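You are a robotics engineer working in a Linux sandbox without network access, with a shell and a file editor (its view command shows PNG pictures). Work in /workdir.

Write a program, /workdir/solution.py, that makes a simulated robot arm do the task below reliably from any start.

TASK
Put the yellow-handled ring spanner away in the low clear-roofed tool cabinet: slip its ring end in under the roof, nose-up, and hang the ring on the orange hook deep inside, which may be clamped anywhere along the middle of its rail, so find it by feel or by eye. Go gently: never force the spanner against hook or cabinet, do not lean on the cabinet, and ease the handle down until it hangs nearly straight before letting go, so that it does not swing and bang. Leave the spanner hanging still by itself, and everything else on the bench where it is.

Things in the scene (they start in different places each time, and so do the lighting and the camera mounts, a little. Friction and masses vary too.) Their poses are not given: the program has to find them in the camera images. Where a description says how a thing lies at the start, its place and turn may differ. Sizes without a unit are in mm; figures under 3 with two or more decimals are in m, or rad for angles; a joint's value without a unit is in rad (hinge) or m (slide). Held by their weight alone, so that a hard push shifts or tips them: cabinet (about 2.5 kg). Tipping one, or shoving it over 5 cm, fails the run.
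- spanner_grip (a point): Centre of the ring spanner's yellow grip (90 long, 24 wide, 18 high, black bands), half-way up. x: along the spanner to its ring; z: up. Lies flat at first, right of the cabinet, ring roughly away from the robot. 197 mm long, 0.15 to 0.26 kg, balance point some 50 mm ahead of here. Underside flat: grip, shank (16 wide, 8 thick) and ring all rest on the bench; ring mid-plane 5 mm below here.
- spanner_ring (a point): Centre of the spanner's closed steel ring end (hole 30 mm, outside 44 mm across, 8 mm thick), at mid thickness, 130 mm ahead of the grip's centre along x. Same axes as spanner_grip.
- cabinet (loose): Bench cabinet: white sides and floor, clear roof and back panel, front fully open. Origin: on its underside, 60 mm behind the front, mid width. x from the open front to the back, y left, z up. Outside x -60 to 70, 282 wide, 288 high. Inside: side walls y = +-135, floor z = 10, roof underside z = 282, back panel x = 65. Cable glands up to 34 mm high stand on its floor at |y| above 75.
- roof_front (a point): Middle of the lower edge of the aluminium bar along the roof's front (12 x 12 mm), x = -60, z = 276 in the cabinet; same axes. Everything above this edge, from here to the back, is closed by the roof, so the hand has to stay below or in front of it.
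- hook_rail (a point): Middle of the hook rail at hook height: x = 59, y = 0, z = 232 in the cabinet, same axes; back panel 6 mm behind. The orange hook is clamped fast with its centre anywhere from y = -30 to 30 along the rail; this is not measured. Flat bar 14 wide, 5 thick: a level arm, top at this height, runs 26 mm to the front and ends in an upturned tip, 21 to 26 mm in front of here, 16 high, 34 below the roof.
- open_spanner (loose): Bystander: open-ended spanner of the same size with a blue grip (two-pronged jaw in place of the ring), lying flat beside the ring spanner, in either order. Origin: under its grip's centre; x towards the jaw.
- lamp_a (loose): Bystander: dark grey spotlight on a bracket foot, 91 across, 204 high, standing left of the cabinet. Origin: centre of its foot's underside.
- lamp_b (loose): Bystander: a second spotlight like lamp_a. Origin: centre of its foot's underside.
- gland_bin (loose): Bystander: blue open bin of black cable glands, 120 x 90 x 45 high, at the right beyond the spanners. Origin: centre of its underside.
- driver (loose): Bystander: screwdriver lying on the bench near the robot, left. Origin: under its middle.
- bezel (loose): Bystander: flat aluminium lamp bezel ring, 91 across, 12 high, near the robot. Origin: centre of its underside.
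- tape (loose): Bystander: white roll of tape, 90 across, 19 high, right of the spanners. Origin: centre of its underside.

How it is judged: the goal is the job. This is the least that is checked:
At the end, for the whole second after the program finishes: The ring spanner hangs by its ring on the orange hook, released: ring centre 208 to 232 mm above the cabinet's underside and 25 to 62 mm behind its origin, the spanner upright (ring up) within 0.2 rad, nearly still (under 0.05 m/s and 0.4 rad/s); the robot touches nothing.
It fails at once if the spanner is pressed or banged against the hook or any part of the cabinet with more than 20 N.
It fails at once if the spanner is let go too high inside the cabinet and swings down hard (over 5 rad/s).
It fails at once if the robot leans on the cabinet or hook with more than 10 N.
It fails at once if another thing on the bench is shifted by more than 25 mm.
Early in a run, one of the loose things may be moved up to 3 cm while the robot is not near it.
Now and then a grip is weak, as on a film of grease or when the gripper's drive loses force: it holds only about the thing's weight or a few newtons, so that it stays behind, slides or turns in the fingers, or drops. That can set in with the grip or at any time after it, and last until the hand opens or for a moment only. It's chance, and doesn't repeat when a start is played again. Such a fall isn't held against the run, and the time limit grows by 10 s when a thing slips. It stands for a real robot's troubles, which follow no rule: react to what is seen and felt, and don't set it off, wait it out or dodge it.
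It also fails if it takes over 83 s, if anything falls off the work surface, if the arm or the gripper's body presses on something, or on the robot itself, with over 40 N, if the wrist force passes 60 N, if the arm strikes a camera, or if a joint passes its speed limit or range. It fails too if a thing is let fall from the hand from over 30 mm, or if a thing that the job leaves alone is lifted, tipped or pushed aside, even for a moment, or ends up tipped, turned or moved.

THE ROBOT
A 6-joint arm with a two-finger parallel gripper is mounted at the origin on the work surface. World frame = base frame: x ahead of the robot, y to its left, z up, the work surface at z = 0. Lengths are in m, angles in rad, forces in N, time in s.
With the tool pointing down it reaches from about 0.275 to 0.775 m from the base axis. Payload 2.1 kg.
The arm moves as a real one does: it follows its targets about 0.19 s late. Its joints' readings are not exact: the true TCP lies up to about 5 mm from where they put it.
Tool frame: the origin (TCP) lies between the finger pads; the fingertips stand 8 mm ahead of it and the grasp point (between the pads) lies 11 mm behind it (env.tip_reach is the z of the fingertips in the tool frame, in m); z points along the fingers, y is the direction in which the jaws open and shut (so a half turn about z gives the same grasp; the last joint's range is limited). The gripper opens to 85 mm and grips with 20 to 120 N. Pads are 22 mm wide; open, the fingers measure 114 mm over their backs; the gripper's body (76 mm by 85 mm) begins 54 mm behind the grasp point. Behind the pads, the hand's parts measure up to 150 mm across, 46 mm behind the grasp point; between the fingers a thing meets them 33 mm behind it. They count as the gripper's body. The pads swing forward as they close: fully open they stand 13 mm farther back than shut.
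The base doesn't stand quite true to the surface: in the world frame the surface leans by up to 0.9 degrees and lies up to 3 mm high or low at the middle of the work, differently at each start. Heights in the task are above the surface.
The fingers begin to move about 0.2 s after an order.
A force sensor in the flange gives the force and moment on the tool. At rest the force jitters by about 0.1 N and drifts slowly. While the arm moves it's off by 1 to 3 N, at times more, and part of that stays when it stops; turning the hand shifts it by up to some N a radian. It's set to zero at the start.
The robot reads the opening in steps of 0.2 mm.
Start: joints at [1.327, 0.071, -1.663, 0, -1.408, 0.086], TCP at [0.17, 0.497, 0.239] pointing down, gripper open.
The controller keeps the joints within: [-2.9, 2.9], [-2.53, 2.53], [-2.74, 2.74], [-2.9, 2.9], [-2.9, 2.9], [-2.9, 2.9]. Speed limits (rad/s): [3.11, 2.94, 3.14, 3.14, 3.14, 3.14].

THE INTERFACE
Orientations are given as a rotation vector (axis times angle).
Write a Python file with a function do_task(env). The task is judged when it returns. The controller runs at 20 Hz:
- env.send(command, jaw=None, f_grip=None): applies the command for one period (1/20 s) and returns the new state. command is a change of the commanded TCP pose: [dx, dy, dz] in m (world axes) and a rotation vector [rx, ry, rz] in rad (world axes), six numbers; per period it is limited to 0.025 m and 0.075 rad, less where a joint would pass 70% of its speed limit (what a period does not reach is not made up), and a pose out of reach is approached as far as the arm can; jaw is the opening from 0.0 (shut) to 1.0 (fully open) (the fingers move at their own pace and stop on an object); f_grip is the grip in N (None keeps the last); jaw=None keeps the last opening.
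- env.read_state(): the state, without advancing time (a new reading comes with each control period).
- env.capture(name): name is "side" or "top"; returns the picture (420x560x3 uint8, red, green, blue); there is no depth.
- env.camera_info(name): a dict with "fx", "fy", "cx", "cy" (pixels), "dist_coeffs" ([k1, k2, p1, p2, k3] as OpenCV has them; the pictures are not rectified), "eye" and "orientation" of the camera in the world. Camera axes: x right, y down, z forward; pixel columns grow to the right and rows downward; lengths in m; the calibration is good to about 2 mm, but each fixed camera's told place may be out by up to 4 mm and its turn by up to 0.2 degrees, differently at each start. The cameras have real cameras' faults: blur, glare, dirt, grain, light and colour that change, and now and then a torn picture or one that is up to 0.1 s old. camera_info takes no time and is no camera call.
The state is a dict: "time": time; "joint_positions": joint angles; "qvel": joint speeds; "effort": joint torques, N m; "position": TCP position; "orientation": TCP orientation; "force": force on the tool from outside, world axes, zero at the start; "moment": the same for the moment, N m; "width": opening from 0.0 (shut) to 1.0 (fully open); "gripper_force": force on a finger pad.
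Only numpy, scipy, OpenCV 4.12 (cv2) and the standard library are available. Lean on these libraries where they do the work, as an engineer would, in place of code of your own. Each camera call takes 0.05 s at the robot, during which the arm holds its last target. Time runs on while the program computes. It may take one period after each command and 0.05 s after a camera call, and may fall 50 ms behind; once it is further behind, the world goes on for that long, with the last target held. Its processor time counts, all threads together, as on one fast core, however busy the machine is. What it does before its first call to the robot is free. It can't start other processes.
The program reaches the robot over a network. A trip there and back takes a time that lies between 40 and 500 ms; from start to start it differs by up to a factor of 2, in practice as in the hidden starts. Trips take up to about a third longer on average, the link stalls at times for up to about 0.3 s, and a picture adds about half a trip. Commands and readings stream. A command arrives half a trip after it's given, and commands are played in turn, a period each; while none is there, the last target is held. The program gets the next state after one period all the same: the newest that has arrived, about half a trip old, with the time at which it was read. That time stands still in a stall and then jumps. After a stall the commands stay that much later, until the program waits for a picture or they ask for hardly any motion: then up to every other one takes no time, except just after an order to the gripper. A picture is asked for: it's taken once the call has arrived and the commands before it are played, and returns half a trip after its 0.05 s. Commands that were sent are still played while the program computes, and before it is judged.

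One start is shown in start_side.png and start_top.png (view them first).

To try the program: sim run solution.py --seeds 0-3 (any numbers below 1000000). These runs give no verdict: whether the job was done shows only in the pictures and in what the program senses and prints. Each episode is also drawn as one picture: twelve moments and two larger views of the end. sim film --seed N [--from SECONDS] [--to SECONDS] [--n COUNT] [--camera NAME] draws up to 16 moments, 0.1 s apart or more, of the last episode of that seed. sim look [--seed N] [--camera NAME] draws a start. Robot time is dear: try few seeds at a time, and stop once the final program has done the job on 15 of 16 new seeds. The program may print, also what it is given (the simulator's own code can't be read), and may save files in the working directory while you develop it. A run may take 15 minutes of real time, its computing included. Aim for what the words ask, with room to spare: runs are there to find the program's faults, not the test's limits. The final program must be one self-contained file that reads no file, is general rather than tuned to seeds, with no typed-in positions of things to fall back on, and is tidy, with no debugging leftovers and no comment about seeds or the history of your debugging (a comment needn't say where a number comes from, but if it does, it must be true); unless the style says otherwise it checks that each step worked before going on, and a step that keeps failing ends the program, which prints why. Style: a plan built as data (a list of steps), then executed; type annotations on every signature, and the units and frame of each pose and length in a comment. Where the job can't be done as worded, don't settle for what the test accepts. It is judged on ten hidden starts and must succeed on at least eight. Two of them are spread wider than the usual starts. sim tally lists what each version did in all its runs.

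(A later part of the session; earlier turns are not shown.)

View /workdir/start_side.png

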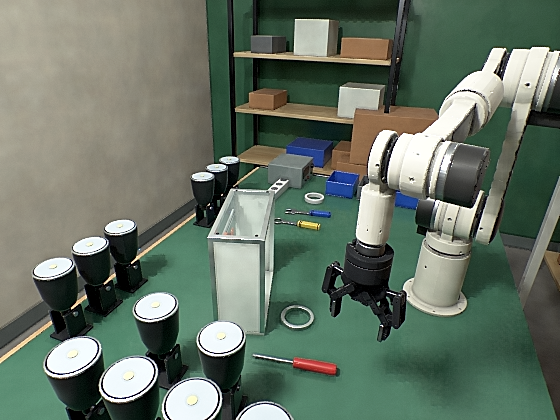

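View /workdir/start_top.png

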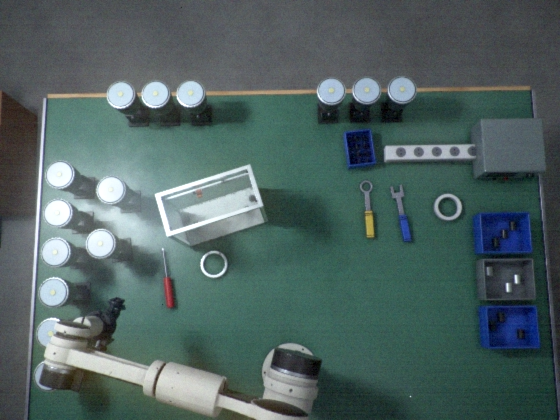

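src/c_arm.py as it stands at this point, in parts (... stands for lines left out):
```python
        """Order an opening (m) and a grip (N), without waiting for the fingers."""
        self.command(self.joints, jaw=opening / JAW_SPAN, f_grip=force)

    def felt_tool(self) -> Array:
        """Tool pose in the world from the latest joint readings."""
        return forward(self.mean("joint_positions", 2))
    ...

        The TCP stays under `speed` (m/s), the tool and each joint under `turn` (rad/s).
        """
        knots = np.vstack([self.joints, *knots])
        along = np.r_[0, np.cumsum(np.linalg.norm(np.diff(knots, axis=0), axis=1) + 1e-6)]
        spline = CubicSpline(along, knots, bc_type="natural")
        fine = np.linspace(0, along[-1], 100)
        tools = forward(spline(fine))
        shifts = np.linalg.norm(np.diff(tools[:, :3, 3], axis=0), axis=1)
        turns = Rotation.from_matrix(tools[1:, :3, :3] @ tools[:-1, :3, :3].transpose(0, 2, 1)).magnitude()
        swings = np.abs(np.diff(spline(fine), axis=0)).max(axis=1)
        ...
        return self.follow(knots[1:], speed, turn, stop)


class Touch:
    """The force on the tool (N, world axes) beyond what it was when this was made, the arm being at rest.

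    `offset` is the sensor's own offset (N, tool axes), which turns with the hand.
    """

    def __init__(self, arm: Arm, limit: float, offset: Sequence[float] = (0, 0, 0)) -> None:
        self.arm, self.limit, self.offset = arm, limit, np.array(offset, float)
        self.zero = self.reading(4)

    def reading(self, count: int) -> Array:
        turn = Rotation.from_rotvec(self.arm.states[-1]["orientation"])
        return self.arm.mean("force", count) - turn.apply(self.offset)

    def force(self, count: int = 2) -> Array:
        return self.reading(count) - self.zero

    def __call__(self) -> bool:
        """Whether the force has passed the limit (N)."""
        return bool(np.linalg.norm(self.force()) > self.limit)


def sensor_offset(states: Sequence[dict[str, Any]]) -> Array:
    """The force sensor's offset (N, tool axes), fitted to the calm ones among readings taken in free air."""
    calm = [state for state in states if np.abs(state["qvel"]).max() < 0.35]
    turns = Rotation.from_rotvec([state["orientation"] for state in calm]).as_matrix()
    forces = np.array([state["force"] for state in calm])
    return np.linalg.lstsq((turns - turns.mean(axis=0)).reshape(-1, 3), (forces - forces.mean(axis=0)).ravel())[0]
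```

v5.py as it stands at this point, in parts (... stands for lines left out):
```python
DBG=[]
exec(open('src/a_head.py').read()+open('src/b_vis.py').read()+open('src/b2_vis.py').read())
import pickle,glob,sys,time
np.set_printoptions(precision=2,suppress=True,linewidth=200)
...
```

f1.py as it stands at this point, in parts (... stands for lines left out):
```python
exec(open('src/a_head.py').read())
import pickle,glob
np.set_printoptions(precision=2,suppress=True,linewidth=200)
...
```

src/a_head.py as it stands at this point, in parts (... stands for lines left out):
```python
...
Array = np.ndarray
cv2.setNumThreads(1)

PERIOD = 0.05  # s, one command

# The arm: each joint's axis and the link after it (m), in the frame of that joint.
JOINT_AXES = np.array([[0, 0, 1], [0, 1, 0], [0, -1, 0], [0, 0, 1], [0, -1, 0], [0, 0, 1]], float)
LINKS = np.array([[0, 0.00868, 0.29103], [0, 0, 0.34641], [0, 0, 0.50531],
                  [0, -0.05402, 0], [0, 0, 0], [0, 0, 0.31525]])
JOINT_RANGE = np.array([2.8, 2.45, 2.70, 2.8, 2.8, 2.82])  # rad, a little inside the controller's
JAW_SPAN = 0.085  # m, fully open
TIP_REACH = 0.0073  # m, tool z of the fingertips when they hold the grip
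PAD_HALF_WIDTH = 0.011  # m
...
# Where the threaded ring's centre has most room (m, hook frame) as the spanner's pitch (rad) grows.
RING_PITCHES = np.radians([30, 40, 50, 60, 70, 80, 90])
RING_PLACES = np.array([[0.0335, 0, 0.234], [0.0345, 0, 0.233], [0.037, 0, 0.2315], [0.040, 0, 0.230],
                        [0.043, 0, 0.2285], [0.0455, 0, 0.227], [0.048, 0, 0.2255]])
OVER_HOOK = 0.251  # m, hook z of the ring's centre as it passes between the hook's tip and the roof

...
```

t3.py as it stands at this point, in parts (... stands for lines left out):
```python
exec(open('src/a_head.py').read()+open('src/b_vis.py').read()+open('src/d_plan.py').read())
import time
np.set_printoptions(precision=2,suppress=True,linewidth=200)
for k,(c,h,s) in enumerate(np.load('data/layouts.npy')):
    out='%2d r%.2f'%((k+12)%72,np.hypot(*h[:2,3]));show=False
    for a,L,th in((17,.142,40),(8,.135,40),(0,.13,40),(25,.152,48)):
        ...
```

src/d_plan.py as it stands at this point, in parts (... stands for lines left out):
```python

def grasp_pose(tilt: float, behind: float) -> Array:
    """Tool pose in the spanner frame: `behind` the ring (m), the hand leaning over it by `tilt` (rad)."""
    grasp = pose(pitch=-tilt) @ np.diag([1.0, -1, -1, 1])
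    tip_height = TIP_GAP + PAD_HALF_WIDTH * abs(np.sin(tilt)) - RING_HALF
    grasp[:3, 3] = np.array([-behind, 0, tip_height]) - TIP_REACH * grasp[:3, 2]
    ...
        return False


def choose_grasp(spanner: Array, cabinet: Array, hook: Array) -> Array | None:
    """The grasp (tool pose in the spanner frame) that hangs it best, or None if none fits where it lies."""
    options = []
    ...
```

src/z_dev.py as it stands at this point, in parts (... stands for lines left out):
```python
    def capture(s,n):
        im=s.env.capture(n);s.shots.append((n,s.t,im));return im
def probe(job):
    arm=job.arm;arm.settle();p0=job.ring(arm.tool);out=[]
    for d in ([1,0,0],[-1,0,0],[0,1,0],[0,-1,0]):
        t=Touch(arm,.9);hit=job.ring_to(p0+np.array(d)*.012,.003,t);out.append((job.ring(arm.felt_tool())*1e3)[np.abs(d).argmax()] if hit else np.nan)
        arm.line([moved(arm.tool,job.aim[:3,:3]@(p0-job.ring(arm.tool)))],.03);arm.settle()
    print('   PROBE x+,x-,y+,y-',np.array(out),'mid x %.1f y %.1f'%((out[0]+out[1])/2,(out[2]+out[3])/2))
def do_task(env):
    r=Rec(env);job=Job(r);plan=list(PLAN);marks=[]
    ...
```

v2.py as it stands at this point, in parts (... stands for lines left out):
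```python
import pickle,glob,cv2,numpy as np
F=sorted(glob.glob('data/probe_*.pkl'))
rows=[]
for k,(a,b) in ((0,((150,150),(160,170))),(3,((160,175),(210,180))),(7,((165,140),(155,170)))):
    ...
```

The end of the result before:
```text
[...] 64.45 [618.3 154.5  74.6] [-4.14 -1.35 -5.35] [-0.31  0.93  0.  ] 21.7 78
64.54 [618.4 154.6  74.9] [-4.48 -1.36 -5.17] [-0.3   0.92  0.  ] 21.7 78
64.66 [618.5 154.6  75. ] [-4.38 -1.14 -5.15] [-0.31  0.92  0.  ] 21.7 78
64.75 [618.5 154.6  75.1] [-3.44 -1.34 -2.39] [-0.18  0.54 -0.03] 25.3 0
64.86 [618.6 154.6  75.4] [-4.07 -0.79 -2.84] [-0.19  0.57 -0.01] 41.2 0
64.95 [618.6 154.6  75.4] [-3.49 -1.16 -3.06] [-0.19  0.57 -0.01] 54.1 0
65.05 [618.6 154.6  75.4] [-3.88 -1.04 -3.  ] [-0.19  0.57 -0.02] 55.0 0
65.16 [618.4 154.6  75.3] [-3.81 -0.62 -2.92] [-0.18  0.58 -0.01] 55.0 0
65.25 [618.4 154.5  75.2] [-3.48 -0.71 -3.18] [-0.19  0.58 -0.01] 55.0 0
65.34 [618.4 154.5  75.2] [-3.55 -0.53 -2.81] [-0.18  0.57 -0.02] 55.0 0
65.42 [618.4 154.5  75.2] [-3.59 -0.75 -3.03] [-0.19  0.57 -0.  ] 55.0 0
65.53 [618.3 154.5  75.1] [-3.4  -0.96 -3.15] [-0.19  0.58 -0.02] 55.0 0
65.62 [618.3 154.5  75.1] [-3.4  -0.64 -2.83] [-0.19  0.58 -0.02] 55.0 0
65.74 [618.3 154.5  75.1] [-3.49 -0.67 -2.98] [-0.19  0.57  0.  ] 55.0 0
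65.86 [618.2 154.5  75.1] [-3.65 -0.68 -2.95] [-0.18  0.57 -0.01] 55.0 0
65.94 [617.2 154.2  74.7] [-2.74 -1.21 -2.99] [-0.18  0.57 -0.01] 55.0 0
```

```bash
cd /workdir; python3 - <<'E'
s=open('src/c_arm.py').read()
i=s.index('class Touch');j=s.index('def sensor_offset')
s=s[:i]+'''class Touch:
    """Tells whether the tool has met something since this was made.

    The moment is the finer sense, but the hand's own weight changes it when the hand turns.
    The force is coarser; its `offset` (N, tool axes) turns with the hand and is taken out.
    """

    def __init__(self, arm: Arm, force_limit: float, moment_limit: float = np.inf,
                 offset: Sequence[float] = (0, 0, 0)) -> None:
        self.arm, self.offset = arm, np.array(offset, float)
        self.force_limit, self.moment_limit = force_limit, moment_limit  # N, N m
        self.zero = self.reading(4)

    def reading(self, count: int) -> Array:
        """Force (N) and moment (N m) in world axes over the last few periods."""
        turn = Rotation.from_rotvec(self.arm.states[-1]["orientation"])
        return np.array([self.arm.mean("force", count) - turn.apply(self.offset), self.arm.mean("moment", count)])

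    def direction(self) -> Array:
        """Unit vector (world axes) in which the tool is being pushed."""
        force = self.reading(3)[0] - self.zero[0]
        return force / max(np.linalg.norm(force), 1e-6)

    def __call__(self) -> bool:
        force, moment = np.linalg.norm(self.reading(2) - self.zero, axis=1)
        return bool(force > self.force_limit or moment > self.moment_limit)


'''+s[j:]
s=s.replace('''        knots = np.vstack([self.joints, *knots])
        along = np.r_[0, np.cumsum(np.linalg.norm(np.diff(knots, axis=0), axis=1) + 1e-6)]
''','''        knots = np.vstack([self.joints, *knots])
        knots = knots[np.r_[True, np.linalg.norm(np.diff(knots, axis=0), axis=1) > 1e-4]]
        if len(knots) < 2:
            return False
        along = np.r_[0, np.cumsum(np.linalg.norm(np.diff(knots, axis=0), axis=1))]
''')
open('src/c_arm.py','w').write(s)

s=open('src/b2_vis.py').read()
s+='''
def seen_hanging(top: Camera, image: Array, hook: Array) -> bool:
    """Whether the yellow grip shows straight below the hook, and not beside that."""
    face = np.linspace([0.034, 0, 0.05], [0.034, 0, 0.135], 12)  # m, hook frame
    below, left, right = [sample(yellowness(image), top.project(place(hook, face + [0, y, 0]))).mean()
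                          for y in (0, 0.03, -0.03)]
    DBG.append(('hang', below, left, right))
    return bool(below - (left + right) / 2 > 6)

'''
open('src/b2_vis.py','w').write(s)
s=open('src/a_head.py').read()
s=s.replace("[0.043, 0, 0.2285], [0.0455, 0, 0.227], [0.048, 0, 0.2255]","[0.043, 0, 0.2285], [0.0455, 0, 0.2265], [0.048, 0, 0.2245]")
open('src/a_head.py','w').write(s)

s=open('src/d_plan.py').read()
s=s.replace('''def choose_grasp(''','''def close_lookout(spanner: Array) -> Array:
    """Joint angles (rad) with the hand close behind a lying spanner but not covering it from above."""
    grip = place(spanner, GRIP_CENTRE)
    radius = np.hypot(*grip[:2])
    if radius < 0.42:
        return LOOKOUTS[int(grip[1] > -0.15)]
    bearing = np.arctan2(grip[1], grip[0])
    return inverse(pose(yaw=bearing) @ pose((max(radius - 0.16, 0.30), 0, 0.14), pitch=0.2) @ TOOL_DOWN)


def choose_grasp(''')
s=s.replace("np.diag([1.0, -1, -1, 1])","TOOL_DOWN")
open('src/d_plan.py','w').write(s)
s=open('src/a_head.py').read()
s=s.replace("JAW_SPAN =","TOOL_DOWN = np.diag([1.0, -1, -1, 1])  # the tool pointing down a frame's z, their x alike\nJAW_SPAN =")
open('src/a_head.py','w').write(s)

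s=open('src/e_job.py').read()
k=s.index('@dataclass(frozen=True)')
tail=s[k:]
head='''
# ---------------------------------------------------------------- the job

class Job:
    """What is known so far, and the steps that act on it. Poses are in the world unless noted."""

    def __init__(self, env: Any) -> None:
        self.arm, self.top, self.side = Arm(env), Camera(env, "top"), Camera(env, "side")
        self.bench_picture = np.empty(0)  # from the top, before the arm covers the middle of the bench
        self.cabinet = self.hook = np.eye(4)  # as the top camera sees them
        self.lying: Array | None = None  # the spanner, where it was last seen or laid on the bench
        self.home: Array | None = None  # a clear place to lay it
        self.bench_felt: Array | None = None  # m, world point where the fingertips last met the bench
        self.grasp = np.eye(4)  # the tool in the spanner frame, as planned
        self.held = np.eye(4)  # the spanner in the tool frame, as measured
        self.shift = np.zeros(3)  # m, from the arm's readings to what the cameras see
        self.aim = np.eye(4)  # the hook frame in the arm's own terms
        self.pitch = 0.0  # rad, of the spanner while the ring goes over the hook
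        self.swing = np.empty((0, 6))  # rad, joint path from there to upright
        self.lifted_at = 0  # index of the first reading with the spanner in the air
        self.offset = np.zeros(3)  # N, tool axes, of the force sensor
        self.way_in: list[Array] = []  # rad, joint angles passed between the outside and the hook
        self.way_round: list[Array] = []  # rad, joint angles passed since the ring went on the hook
        self.was_inside = False
        self.hung = False

    # Helpers

    def dropped(self) -> bool:
        return not self.arm.holding()

    def expect_held(self) -> None:
        if self.dropped():
            raise StepFailed("the spanner has left the fingers")

    def ring(self, tool: Array) -> Array:
        """The ring's centre (m, hook frame) for a tool pose."""
        return (np.linalg.inv(self.aim) @ tool @ self.held)[:3, 3]

    def with_ring_at(self, joints: Array, target: Array) -> Array:
        """Joint angles (rad) with the same wrist that have the ring's centre at a target (m, hook frame)."""
        fit = least_squares(lambda first: self.ring(forward(np.r_[first, joints[3:]])) - target,
                            joints[:3], method="lm")
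        return np.r_[fit.x, joints[3:]]

    def ring_to(self, target: Sequence[float], speed: float, touch: Touch | None = None) -> bool:
        """Slide the ring's centre to a target (m, hook frame) at `speed` (m/s); True if a touch ended it."""
        goal = moved(self.arm.tool, self.aim[:3, :3] @ (target - self.ring(self.arm.tool)))
        return self.arm.line([goal], speed, stop=touch)

    def away(self, tool: Array) -> Array:
        """Joint angles (rad) with a tool pose raised and drawn back to where it can pass the cabinet."""
        depth = place(np.linalg.inv(self.cabinet), tool[:3, 3])[0]
        room = max(np.hypot(*tool[:2, 3]) - 0.26, 0)
        back = self.cabinet[:3, 0] * np.clip(-0.27 - depth, -room, 0)
        return inverse(moved(tool, back + [0, 0, CARRY_HEIGHT - tool[2, 3]]))

    def over_bench(self, tool: Array) -> Array:
        """A grasp's tool pose, at the height from which to feel for the bench: lower if it was felt nearby."""
        if self.bench_felt is not None and np.linalg.norm(self.bench_felt[:2] - tool[:2, 3]) < 0.08:
            return moved(tool, np.array([0, 0, self.bench_felt[2]]))
        return moved(tool, np.array([0, 0, 0.012]))

    def feel_down(self) -> float:
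        """Lower the hand slowly until it touches; the TCP's world z there (m)."""
        self.arm.wait(0.4)
        lowest = moved(self.arm.tool, np.array([0, 0, -0.035]))
        if not self.arm.line([lowest], 0.006, stop=Touch(self.arm, 3.0)):
            raise StepFailed("the bench was not felt")
        return self.arm.states[-2]["position"][2]

    def take(self) -> None:
        """Grip the lying spanner and lift it."""
        arm, tool = self.arm, self.lying @ self.grasp
        start, bump = self.over_bench(tool), Touch(arm, 9.0)
        way = [] if np.linalg.norm(arm.tool[:2, 3] - tool[:2, 3]) < 0.2 else [self.away(tool)]
        way += [inverse(moved(start, np.array([0, 0, height]))) for height in (0.085, 0.055, 0.035, 0.015, 0)]
        arm.follow(way, 0.25, 1.3)
        arm.wait(0.3)
        if bump():
            raise StepFailed("the fingers came down on something")
        rise = self.feel_down() + TIP_SWING + TIP_GAP - tool[2, 3]
        DBG.append(('bench', rise * 1e3, 'tilt', -self.grasp[0, 2]))
        if rise > 0.016:
            raise StepFailed("the fingers came down on something")
        self.bench_felt = np.r_[tool[:2, 3], rise]
        tool[2, 3] += rise
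        arm.line([tool], 0.08)
        arm.wait(0.1)
        arm.grip(GRIP_FORCE)
        if not arm.holding():
            raise StepFailed("the fingers did not close on the grip")
        self.lifted_at = len(arm.states) + round(1 / PERIOD)
        arm.line([moved(tool, np.array([0, 0, CARRY_HEIGHT - tool[2, 3]]))], 0.2, stop=self.dropped)
        self.expect_held()

    def shift_spanner(self) -> None:
        """Take the spanner any way that fits and lay it on a free part of the bench."""
        grasps = [grasp_pose(*way) @ pose(yaw=twist) for way in SHIFTING_GRASPS for twist in (0, np.pi)]
        grasp = next((grasp for grasp in grasps if can_grasp(self.lying @ grasp, self.cabinet)), None)
        if grasp is None:
            raise StepFailed("the spanner lies out of the hand's reach")
        self.grasp, self.home = grasp, choose_free_place(self.top, self.bench_picture, self.cabinet, grasp)
        self.take()
        self.lay_down()
        self.look()

    def sight(self, camera: Camera, image: Array, held: Array, shift: Array) -> Sighting:
        """Find the spanner in a picture just taken, expecting it at `held` (tool frame) plus `shift` (m)."""
        self.arm.wait(2 * PERIOD)
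        self.expect_held()
        tool = self.arm.felt_tool()
        seen = sight_spanner(camera, image, tool, moved(tool @ held, shift))
        DBG.append((camera.name, round(seen.steel, 2), round(seen.grip, 2)))
        return seen

    def expect_unmoved(self) -> None:
        """See from the side that the grip sits in the fingers as it was measured."""
        for count in (1, 3):
            seen = self.sight(self.side, self.side.picture(count), self.held, self.shift)
            _, ring, grip = np.abs(seen.misses(moved(seen.tool @ self.held, self.shift)))
            DBG.append(('inside', ring, grip))
            if seen.grip > 0.08 and ring < 4 and grip < 2:
                return
        raise StepFailed("the spanner has moved in the fingers")

    # Steps

    def survey(self) -> None:
        """Take a first picture of the whole bench and leave the start pose over the lamps."""
        self.arm.jaws(OPENING, GRIP_FORCE)
        self.bench_picture = self.top.picture(1)
        way = [inverse(moved(self.arm.tool, np.array([-0.01, -0.06, 0.07])), self.arm.joints), LOOKOUTS[0]]
        try:
            self.lying = find_spanner(self.top, self.bench_picture)
            way.append(close_lookout(self.lying))
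        except StepFailed:
            self.lying = None
        self.arm.follow(way, 0.5, 1.2)

    def look(self) -> None:
        """Find cabinet, hook and spanner; the picture that counts is taken with the hand close by."""
        lookouts = ([] if self.lying is None else [close_lookout(self.lying)]) + list(LOOKOUTS)
        for _ in range(4):
            self.arm.follow([lookouts.pop(0)], 0.45, 1.3)
            self.arm.wait(0.1)
            image = self.top.picture()
            try:
                self.cabinet = find_cabinet(self.top, image)
                self.hook = find_hook(self.top, image, self.cabinet)
                if self.was_inside and seen_hanging(self.top, image, self.hook):
                    return self.check_hanging()
                self.lying = find_spanner(self.top, image)
            except StepFailed:
                if lookouts:
                    continue
                raise
            lookouts.insert(0, close_lookout(self.lying))
            if np.abs(lookouts[0] - self.arm.joints).max() < 0.25:
                return
        raise StepFailed("the spanner is not seen in one place")

    def pick(self) -> None:
        """Take the spanner in a grasp that can hang it; if none fits, first lay it somewhere better."""
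        grasp = choose_grasp(self.lying, self.cabinet, self.hook)
        if grasp is None:
            self.shift_spanner()
            grasp = choose_grasp(self.lying, self.cabinet, self.hook)
        if grasp is None:
            raise StepFailed("no grasp for hanging fits where the spanner lies")
        self.grasp, self.home = grasp, self.lying
        self.take()

    def show(self) -> None:
        """Measure the held spanner and the hook in the same pictures, so that the cameras' errors cancel.

        One picture is taken with the hand twisted, which tells a slide in the fingers from such an error.
        """
        self.expect_held()
        arm, planned = self.arm, np.linalg.inv(self.grasp)
        depth = np.clip(0.39 - np.hypot(*self.hook[:2, 3]), -0.165, -0.105)  # m, hook x; not too near the base
        straight = inverse(self.hook @ pose((depth, 0, 0.25), pitch=0.38) @ self.grasp)
        way = [] if np.abs(arm.joints - straight).max() < 0.1 else [self.away(arm.tool)]
        arm.follow([*way, straight + [0, 0, 0, 0, 0, 0.9]], 0.3, 1.5, stop=self.dropped)
        arm.settle()
        sightings = [self.sight(self.top, self.top.picture(2), planned, np.zeros(3))]
        if sightings[0].steel < 0.12:
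            raise StepFailed("the spanner has turned in the fingers")
        arm.follow([straight], 0.3, 1.5)
        arm.settle()
        from_top, from_side = self.top.picture(), self.side.picture(2)
        self.cabinet = find_cabinet(self.top, from_top)
        self.hook = find_hook(self.top, from_top, self.cabinet)
        align_side(self.side, from_side, self.cabinet)
        sightings += [self.sight(self.top, from_top, planned, np.zeros(3)),
                      self.sight(self.side, from_side, planned, np.zeros(3))]
        if sightings[1].steel < 0.12 or sightings[2].grip < 0.1:
            raise StepFailed("the spanner has turned in the fingers")
        self.held, self.shift = fit_held(sightings, self.grasp)
        self.aim = moved(self.hook, -self.shift)
        self.pitch = threading_pitch(self.aim, moved(self.cabinet, -self.shift), self.held)
        cost, self.swing = plan_swing(self.aim, self.held, self.pitch)
        DBG.append(('swing', np.degrees(self.pitch), cost, self.swing[-1]))
        if cost > 3:
            raise StepFailed("the arm cannot bring the spanner upright at the hook")

    def enter(self) -> None:
        """Slip the ring in under the roof, nose-up, stopping short of the hook."""
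        arm, threading = self.arm, forward(self.swing[0])
        self.way_in, self.was_inside = [arm.joints], True
        short = np.array([0, 0, OVER_HOOK - 0.002])  # m, hook frame
        arm.line([moved(threading, self.aim[:3, :3] @ (short - self.ring(threading)))], 0.11, stop=self.dropped)
        self.way_in.append(arm.joints)
        arm.wait(0.5)
        self.expect_unmoved()
        self.offset = sensor_offset(arm.states[self.lifted_at:])

    def thread(self) -> None:
        """Pass the ring over the hook's tip and lower it until it is felt to rest on the hook's arm."""
        arm, seat, depth = self.arm, seat_height(self.pitch), ring_place(self.pitch)[0]
        moves = [(OVER_HOOK, 0.02), (seat + 0.005, 0.012), (seat - 0.008, 0.004)]  # hook z (m), speed (m/s)
        arm.wait(0.2)
        for _ in range(4):
            touch = Touch(arm, 3.5, 0.09)
            if not any(self.ring_to((depth, 0, height), speed, touch) for height, speed in moves):
                raise StepFailed("the ring did not meet the hook")
            contact = self.ring(arm.felt_tool())
            DBG.append(('land', (contact - [depth, 0, seat]) * 1e3))
            self.expect_held()
            if contact[2] < seat + 0.007:
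                self.aim = self.aim @ pose((0, 0, contact[2] - seat))
                return
            # It met the tip or the rail: try again a little to the side that it is pushed to.
            self.ring_to(contact, 0.05)
            arm.wait(0.15)
            push = (self.aim[:3, :3].T @ touch.direction())[:2]
            self.ring_to((contact[0] - 0.002, contact[1], OVER_HOOK), 0.03)
            arm.settle()
            self.expect_unmoved()
            if contact[0] < depth - 0.004:
                self.aim = self.aim @ pose((0, 0, 0.003))
            else:
                push = push / np.linalg.norm(push) if np.linalg.norm(push) > 0.6 else np.array([1.0, 0])
                self.aim = self.aim @ pose((*(0.0025 * push), 0))
        raise StepFailed("the ring does not go over the hook")

    def ease_down(self) -> None:
        """Turn the spanner about the hook until it is upright, giving way wherever the ring touches."""
        arm, pitches = self.arm, np.linspace(self.pitch, np.pi / 2, len(self.swing))
        arm.follow([self.with_ring_at(self.swing[0], ring_place(self.pitch))], 0.03)
        arm.wait(0.6)
        self.way_round = [arm.joints]
        touch, passed = Touch(arm, 3.2, offset=self.offset), 1
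        for _ in range(10):
            knots = [self.with_ring_at(joints, ring_place(pitch)) for joints, pitch in zip(self.swing, pitches)]
            stopped = arm.follow(knots[passed:], 0.04, 0.6, stop=lambda: touch() or self.dropped())
            rise, run = (np.linalg.inv(self.aim) @ arm.tool @ self.held)[[2, 0], 0]
            passed = int(np.clip(np.searchsorted(pitches, np.arctan2(rise, run) + 0.03), 1, len(knots) - 1))
            self.way_round[1:] = knots[1:passed]
            self.expect_held()
            if not stopped:
                return
            DBG.append(('yield', np.degrees(np.arctan2(rise, run)), self.aim[:3, :3].T @ touch.direction()))
            target = self.ring(arm.tool)
            self.aim = moved(self.aim, 0.002 * touch.direction())
            arm.follow([self.with_ring_at(arm.joints, target)], 0.02)
            arm.wait(0.5)
        raise StepFailed("the ring keeps catching on the hook")

    def seat(self) -> None:
        """Lower the upright spanner until the hook takes its weight."""
        arm, seat, depth = self.arm, seat_height(np.pi / 2), ring_place(np.pi / 2)[0]
        arm.settle()
        touched = self.ring_to((depth, 0, seat - 0.008), 0.0025, Touch(arm, 3.0, 0.12))
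        DBG.append(('seat', touched, (self.ring(arm.felt_tool()) - [depth, 0, seat]) * 1e3))
        self.expect_held()
        if not touched:
            raise StepFailed("the hook did not take the spanner's weight")
        arm.line([moved(arm.tool, np.array([0, 0, 0.0004]))], 0.02)
        arm.wait(0.2)

    def let_go(self) -> None:
        """Open the fingers and draw the hand back, as far as the joints' ranges allow."""
        arm = self.arm
        arm.release()
        knots, bounds = [arm.joints], (-JOINT_RANGE - 0.02, JOINT_RANGE + 0.02)
        for back in (0.025, 0.05, 0.075):  # m
            goal = moved(arm.tool, -back * self.aim[:3, 0])
            fit = least_squares(lambda joints: difference(forward(joints), goal) * [10, 10, 10, 1, 1, 1],
                                np.clip(knots[-1], -JOINT_RANGE, JOINT_RANGE), bounds=bounds)
            knots.append(fit.x)
        arm.follow(knots[1:], 0.07, 0.6)
        arm.wait(0.3)

    def check_hanging(self) -> None:
        """See that the spanner hangs there, and give any swing time to die away."""
        if not seen_hanging(self.top, self.top.picture(), self.hook):
            raise StepFailed("the spanner is not seen hanging on the hook")
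        self.arm.wait(np.clip(TIME_LIMIT - 3 - self.arm.states[-1]["time"], 0, 2))
        self.hung = True

    # Recoveries

    def back_out(self) -> None:
        """Leave the cabinet the way the hand came in, lifting a ring that is still held off the hook."""
        arm = self.arm
        if self.dropped():
            arm.release()
        arm.follow(self.way_round[::-1], 0.06, 0.8)
        if arm.holding() and self.ring(arm.tool)[0] > 0.01:
            for height in OVER_HOOK + np.array([0, 0.006, 0.012, 0.018]):
                arm.wait(0.5)
                touch = Touch(arm, 3.0)
                self.ring_to((*self.ring(arm.tool)[:2], height), 0.015, touch)
                if not self.ring_to((0.012, *self.ring(arm.tool)[1:]), 0.012, touch):
                    break
                self.ring_to(self.ring(arm.felt_tool()) + [0.002, 0, 0], 0.04)
            else:
                raise StepFailed("the ring does not come off the hook")
        arm.follow([arm.joints + (self.way_in[0] - arm.joints) / 2, self.way_in[0]], 0.12)
        self.way_in, self.way_round = [], []

    def lay_down(self) -> None:
        """Lay the spanner on the bench, however it has turned in the fingers, and raise the open hand."""
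        arm = self.arm
        if arm.holding():
            tool = self.over_bench(self.home @ self.grasp)
            lean = np.clip(0.3 - self.grasp[0, 2], 0, 0.6)  # rad, raises the ring so that it lands at a slant

            def above(ahead: float, height: float, pitch: float) -> Array:
                """Joint angles with the tool `ahead` of and `height` over that pose (m), pitched up (rad)."""
                along, across = self.home[:3, 0], self.home[:3, 1]
                return inverse(moved(tool, np.r_[ahead * along + [0, 0, height], -pitch * across]))

            arm.follow([self.away(arm.tool), self.away(tool), above(0.03, CARRY_HEIGHT - 0.015, lean)], 0.35, 1.5)
            arm.jaws(0.0, LOOSE_FORCE)
            arm.follow([above(0.012, 0.12, lean), above(0, 0.065, lean), above(0, 0.03, lean / 2),
                        above(0, 0.003, 0)], 0.1, 0.9)
            tool[2, 3] = self.feel_down() if arm.holding() else arm.tool[2, 3]
            arm.line([moved(tool, np.array([0, 0, 0.002]))], 0.05)
            self.lying = self.home
        arm.release()
        if arm.tool[2, 3] < 0.08:
            arm.line([moved(arm.tool, np.array([0, 0, 0.1 - arm.tool[2, 3]]))], 0.25)
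        else:
            arm.follow([self.away(arm.tool)], 0.35, 1.3)


'''
i=tail.index('PLAN = [');j=tail.index('def execute')
tail=tail[:i]+'''PLAN = [
    Step("survey", Job.survey, resume="survey", tries=1),
    Step("look", Job.look, resume="look"),
    Step("pick", Job.pick, resume="look", recovery=(Job.lay_down,), tries=4),
    Step("show", Job.show, resume="look", recovery=(Job.lay_down,)),
    Step("enter", Job.enter, resume="look", recovery=(Job.back_out, Job.lay_down)),
    Step("thread", Job.thread, resume="show", recovery=(Job.back_out,)),
    Step("ease down", Job.ease_down, resume="show", recovery=(Job.back_out,)),
    Step("seat", Job.seat, resume="show", recovery=(Job.back_out,)),
    Step("let go", Job.let_go, resume="let go"),
    Step("check", Job.check_hanging, resume="look", recovery=(Job.back_out, Job.lay_down), tries=2),
]


'''+tail[j:].replace("while index < len(plan):","while index < len(plan) and not job.hung:")
open('src/e_job.py','w').write(head+tail)
s=open('src/c_arm.py').read()
s=s.replace('''    def felt_tool''','''    def grip(self, force: float) -> None:
        """Close the jaws with a force (N) and wait until they stand."""
        self.jaws(0.0, force)
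        for _ in range(round(2.5 / PERIOD)):
            self.wait(PERIOD)
            before, now = self.states[-4], self.states[-1]
            if now["width"] < 0.5 and before["width"] - now["width"] < 0.005 and now["time"] > before["time"]:
                return

    def release(self) -> None:
        """Open the jaws and wait until they are clear of the spanner's grip."""
        self.jaws(OPENING, GRIP_FORCE)
        for _ in range(round(2.5 / PERIOD)):
            if self.states[-1]["width"] * JAW_SPAN > 0.04:
                return
            self.wait(PERIOD)
        raise StepFailed("the fingers did not open")

    def felt_tool''')
open('src/c_arm.py','w').write(s)
s=open('src/a_head.py').read()
s=s.replace("PERIOD = 0.05  # s, one command\n","PERIOD = 0.05  # s, one command\nTIME_LIMIT = 83.0  # s\n")
open('src/a_head.py','w').write(s)
s=open('src/z_dev.py').read()
s=s.replace("t=Touch(arm,.9);hit=job.ring_to(p0+np.array(d)*.012,.003,t)","t=Touch(arm,2.5,.06);hit=job.ring_to(p0+np.array(d)*.012,.004,t)").replace("p0=job.ring(arm.tool);out=[]","p1=job.ring(arm.tool);p0=p1*[1,1,0]+[0,0,.229];job.ring_to(p0,.02);arm.settle();out=[]").replace("    print('   PROBE","    job.ring_to(p1,.02)\n    print('   PROBE")
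open('src/z_dev.py','w').write(s)
E
sh mk.sh
cat > fake.py <<'E'
# kinematic stand-in: checks paths, reach and clearances on the surveyed layouts
import sys,io,contextlib
DBG=[]
exec(open('/workdir/core.py').read())
import pickle,glob
D0=pickle.load(open(sorted(glob.glob('data/probe_*.pkl'))[0],'rb'))
real_show=Job.sight
class Fake:
    def __init__(s,c,h,sp): s.c,s.h,s.sp=c,h,sp;s.q=np.array([1.327,.071,-1.663,0,-1.408,.086]);s.t=0;s.w=1;s.held=None;s.log=[];s.job=None;s.dq=0
    def camera_info(s,n):return D0[n+'_info']
    def capture(s,n): s.t+=.27;return D0[n][0]
    def read_state(s):
        T=forward(s.q);F=np.zeros(3);M=np.zeros(3)
        tip=place(T,[[.011,0,.003],[-.011,0,.003]])[:,2].min()-(.0 if s.held is None else .006)
        F[2]+=max(-tip,0)*1e4
        if s.held is not None:
            S=np.linalg.inv(s.h)@T@s.held
            if S[0,3]>.025 and abs(S[1,3])<.01: M[1]+=max(seat_height(np.arctan2(S[2,0],S[0,0]))-S[2,3],0)*400
        return dict(time=s.t,joint_positions=s.q,qvel=np.zeros(6),position=T[:3,3],orientation=Rotation.from_matrix(T[:3,:3]).as_rotvec(),force=F,moment=M,width=s.w,gripper_force=0)
    def send(s,cmd,jaw=None,f_grip=None):
        q=sys._getframe(1).f_locals['joints'];s.dq=max(s.dq,np.abs(q-s.q).max()/.05,np.linalg.norm(cmd[:3])/.025*2.1,np.linalg.norm(cmd[3:])/.075*2.1);s.q=q;s.t+=.05;T=forward(q)
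        if jaw is not None:
            if jaw==0:
                if s.held is None:s.held=np.linalg.inv(T)@s.sp
                s.w=.255
            else:
                s.w=jaw
                if s.held is not None:s.sp=T@s.held;s.held=None
        sc=9
        if s.held is not None and not s.job.way_in:
            p=place(np.linalg.inv(s.c)@T@s.held,circle(.022))[:,None];sc=np.linalg.norm(np.maximum(np.maximum(CABINET_PANELS[:,0]-p,p-CABINET_PANELS[:,1]),0),axis=-1).min()
        w=T[:3,3]-.315*T[:3,2]
        s.log.append((clearance(q,s.c) if not s.job.way_in else 9,clearance(q,s.c),sc,np.hypot(*T[:2,3]),np.hypot(*w[:2]),-np.max(abs(q)-[2.9,2.53,2.74,2.9,2.9,2.9])))
        return s.read_state()
def run(c,h,sp,failat=None):
    f=Fake(c,h,sp);g=globals()
    g.update(find_cabinet=lambda *a:c,find_hook=lambda *a:h,find_spanner=lambda *a:f.sp,align_side=lambda *a:None,seen_hanging=lambda *a:f.sp[2,3]>.2,
      sight_spanner=lambda cam,im,tool,e:Sighting(cam,tool,cam.project(place(tool@f.held,[[0,0,0],GRIP_CENTRE])),.5,.3))
    job=f.job=Job(f);plan=list(PLAN);once=[]
    if failat:
        i=[s.name for s in plan].index(failat);st=plan[i]
        def act(j):
            st.action(j)
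            if not once: once.append(1);raise StepFailed('test')
        plan[i]=Step(st.name,act,st.resume,st.recovery,st.tries)
    o=io.StringIO()
    with contextlib.redirect_stdout(o):
        try: execute(plan,job);r='ok'
        except StepFailed as e:r=str(e)
    m=np.min(f.log,0);S=np.linalg.inv(h)@forward(job.swing)@job.held if len(job.swing) else np.zeros((1,4,4))
    return '%s t%.0f clear out%3.0f in%3.0f ring%3.0f rT%3.0f rW%3.0f lim%.2f spd%.1f tilt%.2f yaw%2.0f/%2.0f roll%2.0f pitch%2.0f %s'%(r,f.t,*(m[:5]*1e3),m[5],f.dq,-job.grasp[0,2],np.degrees(abs(S[:,1,2]).max()),np.degrees(abs(S[-1,1,2])),np.degrees(abs(S[-1,1,0])),np.degrees(np.arctan2(S[-1,2,0],S[-1,0,0])),[l for l in o.getvalue().split('\n') if l and 'done' not in l and 'test' not in l])
if __name__=='__main__':
    from multiprocessing import Pool
    L=np.load('data/layouts.npy');fa=sys.argv[1] if len(sys.argv)>1 else None
    def one(k): return '%2d r%.2f '%((k+12)%72,np.hypot(*L[k,1,:2,3]))+run(*L[k],fa)
    print('\n'.join(Pool(4).map(one,range(72))))
E
OMP_NUM_THREADS=1 python3 fake.py
```

```text
12 r0.65 ok t40 clear out121 in 15 ring 86 rT295 rW298 lim0.37 spd2.1 tilt0.30 yaw 7/ 1 roll 0 pitch90 []
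13 r0.57 ok t56 clear out 61 in 14 ring 38 rT271 rW236 lim0.12 spd2.5 tilt0.30 yaw 3/ 0 roll 0 pitch90 []
14 r0.60 ok t39 clear out109 in 15 ring 86 rT299 rW282 lim0.18 spd2.1 tilt0.30 yaw 7/ 1 roll 0 pitch90 []
15 r0.65 ok t41 clear out123 in 15 ring 83 rT299 rW276 lim0.11 spd2.1 tilt0.30 yaw 1/ 0 roll 0 pitch90 []
16 r0.50 ok t39 clear out 98 in 15 ring 35 rT257 rW164 lim0.02 spd2.1 tilt0.30 yaw 4/ 1 roll 0 pitch90 []
17 r0.58 ok t40 clear out178 in 15 ring 86 rT282 rW244 lim0.16 spd2.1 tilt0.30 yaw 5/ 0 roll 0 pitch90 []
18 r0.57 'seat' failed 3 times: the tool cannot reach [0.552 0.261 0.071] t90 clear out 90 in 15 ring 63 rT297 rW258 lim0.08 spd2.1 tilt0.30 yaw 1/ 0 roll 0 pitch90 [' 33.3 s  seat: the tool cannot reach [0.552 0.261 0.071]', ' 61.5 s  seat: the tool cannot reach [0.552 0.261 0.071]', ' 89.8 s  seat: the tool cannot reach [0.552 0.261 0.071]']
19 r0.60 'seat' failed 3 times: the tool cannot reach [0.604 0.204 0.071] t92 clear out150 in 15 ring 86 rT297 rW251 lim0.08 spd2.1 tilt0.30 yaw 5/ 5 roll 0 pitch90 [' 33.2 s  seat: the tool cannot reach [0.604 0.204 0.071]', ' 62.4 s  seat: the tool cannot reach [0.604 0.204 0.071]', ' 91.6 s  seat: the tool cannot reach [0.604 0.204 0.071]']
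20 r0.55 'seat' failed 3 times: the tool cannot reach [0.516 0.276 0.071] t91 clear out119 in 15 ring 73 rT288 rW268 lim0.08 spd2.1 tilt0.30 yaw 6/ 6 roll 1 pitch90 [' 33.6 s  seat: the tool cannot reach [0.516 0.276 0.071]', ' 62.5 s  seat: the tool cannot reach [0.516 0.276 0.071]', ' 91.4 s  seat: the tool cannot reach [0.516 0.276 0.071]']
21 r0.63 ok t40 clear out114 in 15 ring 86 rT289 rW281 lim0.06 spd2.1 tilt0.30 yaw 3/ 3 roll 0 pitch90 []
22 r0.61 ok t39 clear out153 in 15 ring 86 rT300 rW279 lim0.23 spd2.1 tilt0.30 yaw 2/ 0 roll 0 pitch90 []
23 r0.59 'seat' failed 3 times: the tool cannot reach [0.615 0.147 0.065] t94 clear out154 in 15 ring 86 rT299 rW292 lim0.08 spd2.1 tilt0.41 yaw 5/ 5 roll 0 pitch90 [' 33.8 s  seat: the tool cannot reach [0.615 0.147 0.065]', ' 63.9 s  seat: the tool cannot reach [0.615 0.147 0.065]', ' 94.0 s  seat: the tool cannot reach [0.615 0.147 0.065]']
24 r0.65 ok t39 clear out 75 in 15 ring 86 rT299 rW294 lim0.30 spd2.1 tilt0.30 yaw 1/ 0 roll 0 pitch90 []
25 r0.56 ok t41 clear out130 in 15 ring 86 rT268 rW250 lim0.19 spd2.1 tilt0.41 yaw10/ 0 roll 0 pitch90 []
26 r0.66 ok t39 clear out176 in 15 ring 86 rT297 rW299 lim0.37 spd2.1 tilt0.30 yaw 4/ 0 roll 0 pitch90 []
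27 r0.64 ok t41 clear out150 in 15 ring 86 rT295 rW298 lim0.06 spd2.1 tilt0.30 yaw 6/ 6 roll 0 pitch90 []
28 r0.61 'seat' failed 3 times: the tool cannot reach [0.638 0.13  0.065] t94 clear out166 in 15 ring 86 rT297 rW299 lim0.08 spd2.1 tilt0.41 yaw 5/ 5 roll 0 pitch90 [' 33.9 s  seat: the tool cannot reach [0.638 0.13  0.065]', ' 64.1 s  seat: the tool cannot reach [0.638 0.13  0.065]', ' 94.3 s  seat: the tool cannot reach [0.638 0.13  0.065]']
29 r0.55 ok t57 clear out 42 in 14 ring 56 rT257 rW210 lim0.04 spd2.5 tilt0.30 yaw 2/ 0 roll 0 pitch90 []
30 r0.55 'seat' failed 3 times: the tool cannot reach [0.52  0.279 0.065] t93 clear out136 in 15 ring 80 rT274 rW283 lim0.08 spd2.1 tilt0.41 yaw 4/ 4 roll 0 pitch90 [' 33.7 s  seat: the tool cannot reach [0.52  0.279 0.065]', ' 63.5 s  seat: the tool cannot reach [0.52  0.279 0.065]', ' 93.3 s  seat: the tool cannot reach [0.52  0.279 0.065]']
31 r0.55 ok t40 clear out141 in 15 ring 79 rT261 rW236 lim0.14 spd2.1 tilt0.41 yaw10/ 0 roll 0 pitch90 []
32 r0.61 'seat' failed 3 times: the tool cannot reach [0.568 0.303 0.071] t91 clear out160 in 15 ring 85 rT282 rW254 lim0.08 spd2.1 tilt0.30 yaw 3/ 3 roll 0 pitch90 [' 32.9 s  seat: the tool cannot reach [0.568 0.303 0.071]', ' 61.7 s  seat: the tool cannot reach [0.568 0.303 0.071]', ' 90.6 s  seat: the tool cannot reach [0.568 0.303 0.071]']
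33 r0.65 ok t38 clear out 31 in 24 ring 55 rT299 rW268 lim0.24 spd2.1 tilt0.14 yaw 4/ 0 roll 0 pitch90 []
34 r0.57 ok t39 clear out174 in 15 ring 86 rT275 rW237 lim0.12 spd2.1 tilt0.30 yaw 3/ 0 roll 0 pitch90 []
35 r0.54 ok t40 clear out 77 in 15 ring 69 rT279 rW232 lim0.17 spd2.1 tilt0.30 yaw 2/ 0 roll 0 pitch90 []
36 r0.67 ok t39 clear out139 in 15 ring 72 rT299 rW299 lim0.40 spd2.1 tilt0.30 yaw 5/ 0 roll 0 pitch90 []
37 r0.63 ok t39 clear out143 in 15 ring 86 rT299 rW292 lim0.25 spd2.1 tilt0.30 yaw 0/ 0 roll 0 pitch90 []
38 r0.54 ok t39 clear out 69 in 15 ring 73 rT265 rW217 lim0.02 spd2.1 tilt0.30 yaw 4/ 0 roll 0 pitch90 []
39 r0.57 'seat' failed 3 times: the tool cannot reach [0.54  0.285 0.071] t91 clear out122 in 15 ring 70 rT299 rW298 lim0.08 spd2.1 tilt0.30 yaw 3/ 3 roll 0 pitch90 [' 33.5 s  seat: the tool cannot reach [0.54  0.285 0.071]', ' 62.2 s  seat: the tool cannot reach [0.54  0.285 0.071]', ' 90.9 s  seat: the tool cannot reach [0.54  0.285 0.071]']
40 r0.63 'seat' failed 3 times: the tool cannot reach [0.633 0.198 0.071] t93 clear out125 in 15 ring 86 rT298 rW299 lim0.08 spd2.1 tilt0.30 yaw 6/ 6 roll 0 pitch90 [' 34.1 s  seat: the tool cannot reach [0.633 0.198 0.071]', ' 63.5 s  seat: the tool cannot reach [0.633 0.198 0.071]', ' 93.0 s  seat: the tool cannot reach [0.633 0.198 0.071]']
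41 r0.64 'seat' failed 3 times: the tool cannot reach [0.594 0.322 0.065] t94 clear out149 in 15 ring 86 rT297 rW299 lim0.08 spd2.1 tilt0.41 yaw 5/ 5 roll 0 pitch90 [' 33.8 s  seat: the tool cannot reach [0.594 0.322 0.065]', ' 64.0 s  seat: the tool cannot reach [0.594 0.322 0.065]', ' 94.2 s  seat: the tool cannot reach [0.594 0.322 0.065]']
42 r0.55 ok t39 clear out105 in 15 ring 77 rT269 rW226 lim0.03 spd2.1 tilt0.30 yaw 5/ 0 roll 0 pitch90 []
43 r0.57 ok t39 clear out169 in 15 ring 86 rT273 rW236 lim0.15 spd2.1 tilt0.30 yaw 7/ 1 roll 0 pitch90 []
44 r0.61 ok t38 clear out 49 in 22 ring 86 rT299 rW238 lim0.23 spd2.1 tilt-0.00 yaw 7/ 0 roll 0 pitch90 []
45 r0.64 ok t39 clear out170 in 15 ring 86 rT298 rW257 lim0.21 spd2.1 tilt0.30 yaw 0/ 0 roll 0 pitch90 []
46 r0.64 ok t38 clear out 57 in 24 ring 79 rT298 rW248 lim0.19 spd2.1 tilt0.14 yaw 4/ 0 roll 0 pitch90 []
47 r0.59 ok t41 clear out 97 in 15 ring 59 rT293 rW237 lim0.10 spd2.1 tilt0.30 yaw 1/ 0 roll 0 pitch90 []
48 r0.63 ok t39 clear out131 in 15 ring 86 rT297 rW299 lim0.33 spd2.1 tilt0.30 yaw 8/ 1 roll 0 pitch90 []
49 r0.55 ok t39 clear out 31 in 22 ring 67 rT270 rW157 lim0.05 spd2.1 tilt-0.00 yaw 1/ 0 roll 0 pitch90 []
50 r0.61 ok t39 clear out116 in 15 ring 86 rT299 rW279 lim0.26 spd2.1 tilt0.30 yaw 7/ 1 roll 0 pitch90 []
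51 r0.64 ok t41 clear out157 in 15 ring 85 rT297 rW299 lim0.06 spd2.1 tilt0.30 yaw 2/ 2 roll 0 pitch90 []
52 r0.60 ok t40 clear out 32 in 15 ring 86 rT273 rW243 lim0.17 spd2.1 tilt0.30 yaw13/ 1 roll 0 pitch90 []
53 r0.64 ok t39 clear out 45 in 15 ring 86 rT292 rW298 lim0.30 spd2.1 tilt0.30 yaw 3/ 0 roll 0 pitch90 []
54 r0.63 ok t38 clear out 52 in 24 ring 84 rT297 rW242 lim0.17 spd2.1 tilt0.14 yaw 4/ 0 roll 0 pitch90 []
55 r0.65 ok t38 clear out 62 in 23 ring 64 rT296 rW237 lim0.16 spd2.1 tilt0.14 yaw 8/ 0 roll 0 pitch90 []
56 r0.63 ok t39 clear out159 in 15 ring 86 rT298 rW299 lim0.27 spd2.1 tilt0.30 yaw 3/ 0 roll 0 pitch90 []
57 r0.57 'seat' failed 3 times: the tool cannot reach [0.559 0.224 0.065] t94 clear out135 in 15 ring 86 rT283 rW294 lim0.08 spd2.1 tilt0.41 yaw 4/ 4 roll 0 pitch90 [' 34.2 s  seat: the tool cannot reach [0.559 0.224 0.065]', ' 63.9 s  seat: the tool cannot reach [0.559 0.224 0.065]', ' 93.7 s  seat: the tool cannot reach [0.559 0.224 0.065]']
58 r0.61 ok t39 clear out 23 in 23 ring 84 rT296 rW252 lim0.28 spd2.1 tilt0.14 yaw10/ 1 roll 0 pitch90 []
59 r0.58 ok t40 clear out155 in 15 ring 86 rT286 rW249 lim0.17 spd2.1 tilt0.30 yaw 5/ 0 roll 0 pitch90 []
60 r0.53 ok t40 clear out 51 in 15 ring 58 rT274 rW216 lim0.13 spd2.1 tilt0.30 yaw 3/ 1 roll 0 pitch90 []
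61 r0.58 ok t39 clear out114 in 15 ring 86 rT278 rW240 lim0.12 spd2.1 tilt0.30 yaw 1/ 0 roll 0 pitch90 []
62 r0.60 ok t40 clear out115 in 15 ring 69 rT298 rW264 lim0.23 spd2.1 tilt0.41 yaw 9/ 0 roll 0 pitch90 []
63 r0.51 ok t40 clear out107 in 15 ring 41 rT257 rW196 lim0.02 spd2.1 tilt0.41 yaw10/ 0 roll 0 pitch90 []
64 r0.66 ok t40 clear out117 in 15 ring 86 rT299 rW276 lim0.06 spd2.1 tilt0.30 yaw 5/ 5 roll 0 pitch90 []
65 r0.51 'seat' failed 3 times: the tool cannot reach [0.513 0.194 0.071] t90 clear out 91 in 15 ring 38 rT282 rW262 lim0.05 spd2.1 tilt0.30 yaw 7/ 7 roll 1 pitch89 [' 33.3 s  seat: the tool cannot reach [0.513 0.194 0.071]', ' 61.4 s  seat: the tool cannot reach [0.513 0.194 0.071]', ' 89.6 s  seat: the tool cannot reach [0.513 0.194 0.071]']
66 r0.62 ok t39 clear out147 in 15 ring 86 rT298 rW287 lim0.23 spd2.1 tilt0.30 yaw 1/ 0 roll 0 pitch90 []
67 r0.61 'seat' failed 3 times: the tool cannot reach [0.611 0.22  0.065] t94 clear out 56 in 15 ring 70 rT300 rW297 lim0.08 spd2.1 tilt0.41 yaw 3/ 3 roll 0 pitch90 [' 34.2 s  seat: the tool cannot reach [0.611 0.22  0.065]', ' 64.0 s  seat: the tool cannot reach [0.611 0.22  0.065]', ' 93.9 s  seat: the tool cannot reach [0.611 0.22  0.065]']
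68 r0.62 'seat' failed 3 times: the tool cannot reach [0.585 0.31  0.065] t93 clear out100 in 15 ring 42 rT299 rW264 lim0.08 spd2.1 tilt0.41 yaw 3/ 3 roll 0 pitch90 [' 33.4 s  seat: the tool cannot reach [0.585 0.31  0.065]', ' 63.4 s  seat: the tool cannot reach [0.585 0.31  0.065]', ' 93.4 s  seat: the tool cannot reach [0.585 0.31  0.065]']
69 r0.62 ok t39 clear out111 in 15 ring 86 rT300 rW284 lim0.28 spd2.1 tilt0.30 yaw 8/ 1 roll 0 pitch90 []
70 r0.67 ok t39 clear out164 in 15 ring 86 rT298 rW299 lim0.36 spd2.1 tilt0.30 yaw 1/ 0 roll 0 pitch90 []
71 r0.59 ok t39 clear out 36 in 24 ring 86 rT297 rW232 lim0.19 spd2.1 tilt0.14 yaw 3/ 0 roll 0 pitch90 []
 0 r0.62 'seat' failed 3 times: the tool cannot reach [0.621 0.213 0.071] t90 clear out 30 in 15 ring 86 rT260 rW237 lim0.08 spd2.1 tilt0.30 yaw 3/ 3 roll 0 pitch90 [' 32.4 s  seat: the tool cannot reach [0.621 0.213 0.071]', ' 61.3 s  seat: the tool cannot reach [0.621 0.213 0.071]', ' 90.2 s  seat: the tool cannot reach [0.621 0.213 0.071]']
 1 r0.59 ok t39 clear out172 in 15 ring 86 rT297 rW259 lim0.16 spd2.1 tilt0.30 yaw 0/ 0 roll 0 pitch90 []
 2 r0.66 ok t40 clear out159 in 15 ring 86 rT295 rW240 lim0.06 spd2.1 tilt0.30 yaw 2/ 2 roll 0 pitch90 []
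 3 r0.49 ok t39 clear out 44 in 15 ring 30 rT239 rW192 lim0.02 spd2.1 tilt0.41 yaw10/ 0 roll 0 pitch90 []
 4 r0.60 ok t40 clear out 85 in 15 ring 86 rT297 rW260 lim0.20 spd2.1 tilt0.30 yaw 5/ 0 roll 0 pitch90 []
 5 r0.55 'seat' failed 3 times: the tool cannot reach [0.544 0.223 0.071] t91 clear out132 in 15 ring 83 rT236 rW237 lim0.08 spd2.1 tilt0.30 yaw 7/ 7 roll 1 pitch90 [' 32.5 s  seat: the tool cannot reach [0.544 0.223 0.071]', ' 61.5 s  seat: the tool cannot reach [0.544 0.223 0.071]', ' 90.6 s  seat: the tool cannot reach [0.544 0.223 0.071]']
 6 r0.51 'seat' failed 3 times: the tool cannot reach [0.5   0.21  0.065] t91 clear out 91 in 15 ring 35 rT271 rW263 lim0.05 spd2.1 tilt0.41 yaw 3/ 3 roll 0 pitch90 [' 33.3 s  seat: the tool cannot reach [0.5   0.21  0.065]', ' 62.1 s  seat: the tool cannot reach [0.5   0.21  0.065]', ' 90.9 s  seat: the tool cannot reach [0.5   0.21  0.065]']
 7 r0.63 'seat' failed 3 times: the tool cannot reach [0.639 0.187 0.065] t94 clear out156 in 15 ring 86 rT297 rW299 lim0.08 spd2.1 tilt0.41 yaw 5/ 5 roll 0 pitch90 [' 34.0 s  seat: the tool cannot reach [0.639 0.187 0.065]', ' 64.1 s  seat: the tool cannot reach [0.639 0.187 0.065]', ' 94.3 s  seat: the tool cannot reach [0.639 0.187 0.065]']
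 8 r0.62 ok t39 clear out110 in 15 ring 78 rT299 rW268 lim0.23 spd2.1 tilt0.30 yaw 9/ 1 roll 0 pitch90 []
 9 r0.60 'seat' failed 3 times: the tool cannot reach [0.618 0.151 0.065] t94 clear out 80 in 15 ring 86 rT282 rW237 lim0.08 spd2.1 tilt0.41 yaw 6/ 6 roll 0 pitch90 [' 33.2 s  seat: the tool cannot reach [0.618 0.151 0.065]', ' 63.4 s  seat: the tool cannot reach [0.618 0.151 0.065]', ' 93.6 s  seat: the tool cannot reach [0.618 0.151 0.065]']
10 r0.63 ok t57 clear out 77 in 14 ring 84 rT297 rW287 lim0.21 spd2.1 tilt0.30 yaw 8/ 1 roll 0 pitch90 []
11 r0.63 'seat' failed 3 times: the tool cannot reach [0.64  0.182 0.071] t92 clear out 32 in 15 ring 86 rT283 rW270 lim0.08 spd2.1 tilt0.30 yaw 7/ 7 roll 0 pitch90 [' 32.8 s  seat: the tool cannot reach [0.64  0.182 0.071]', ' 62.2 s  seat: the tool cannot reach [0.64  0.182 0.071]', ' 91.7 s  seat: the tool cannot reach [0.64  0.182 0.071]']
```

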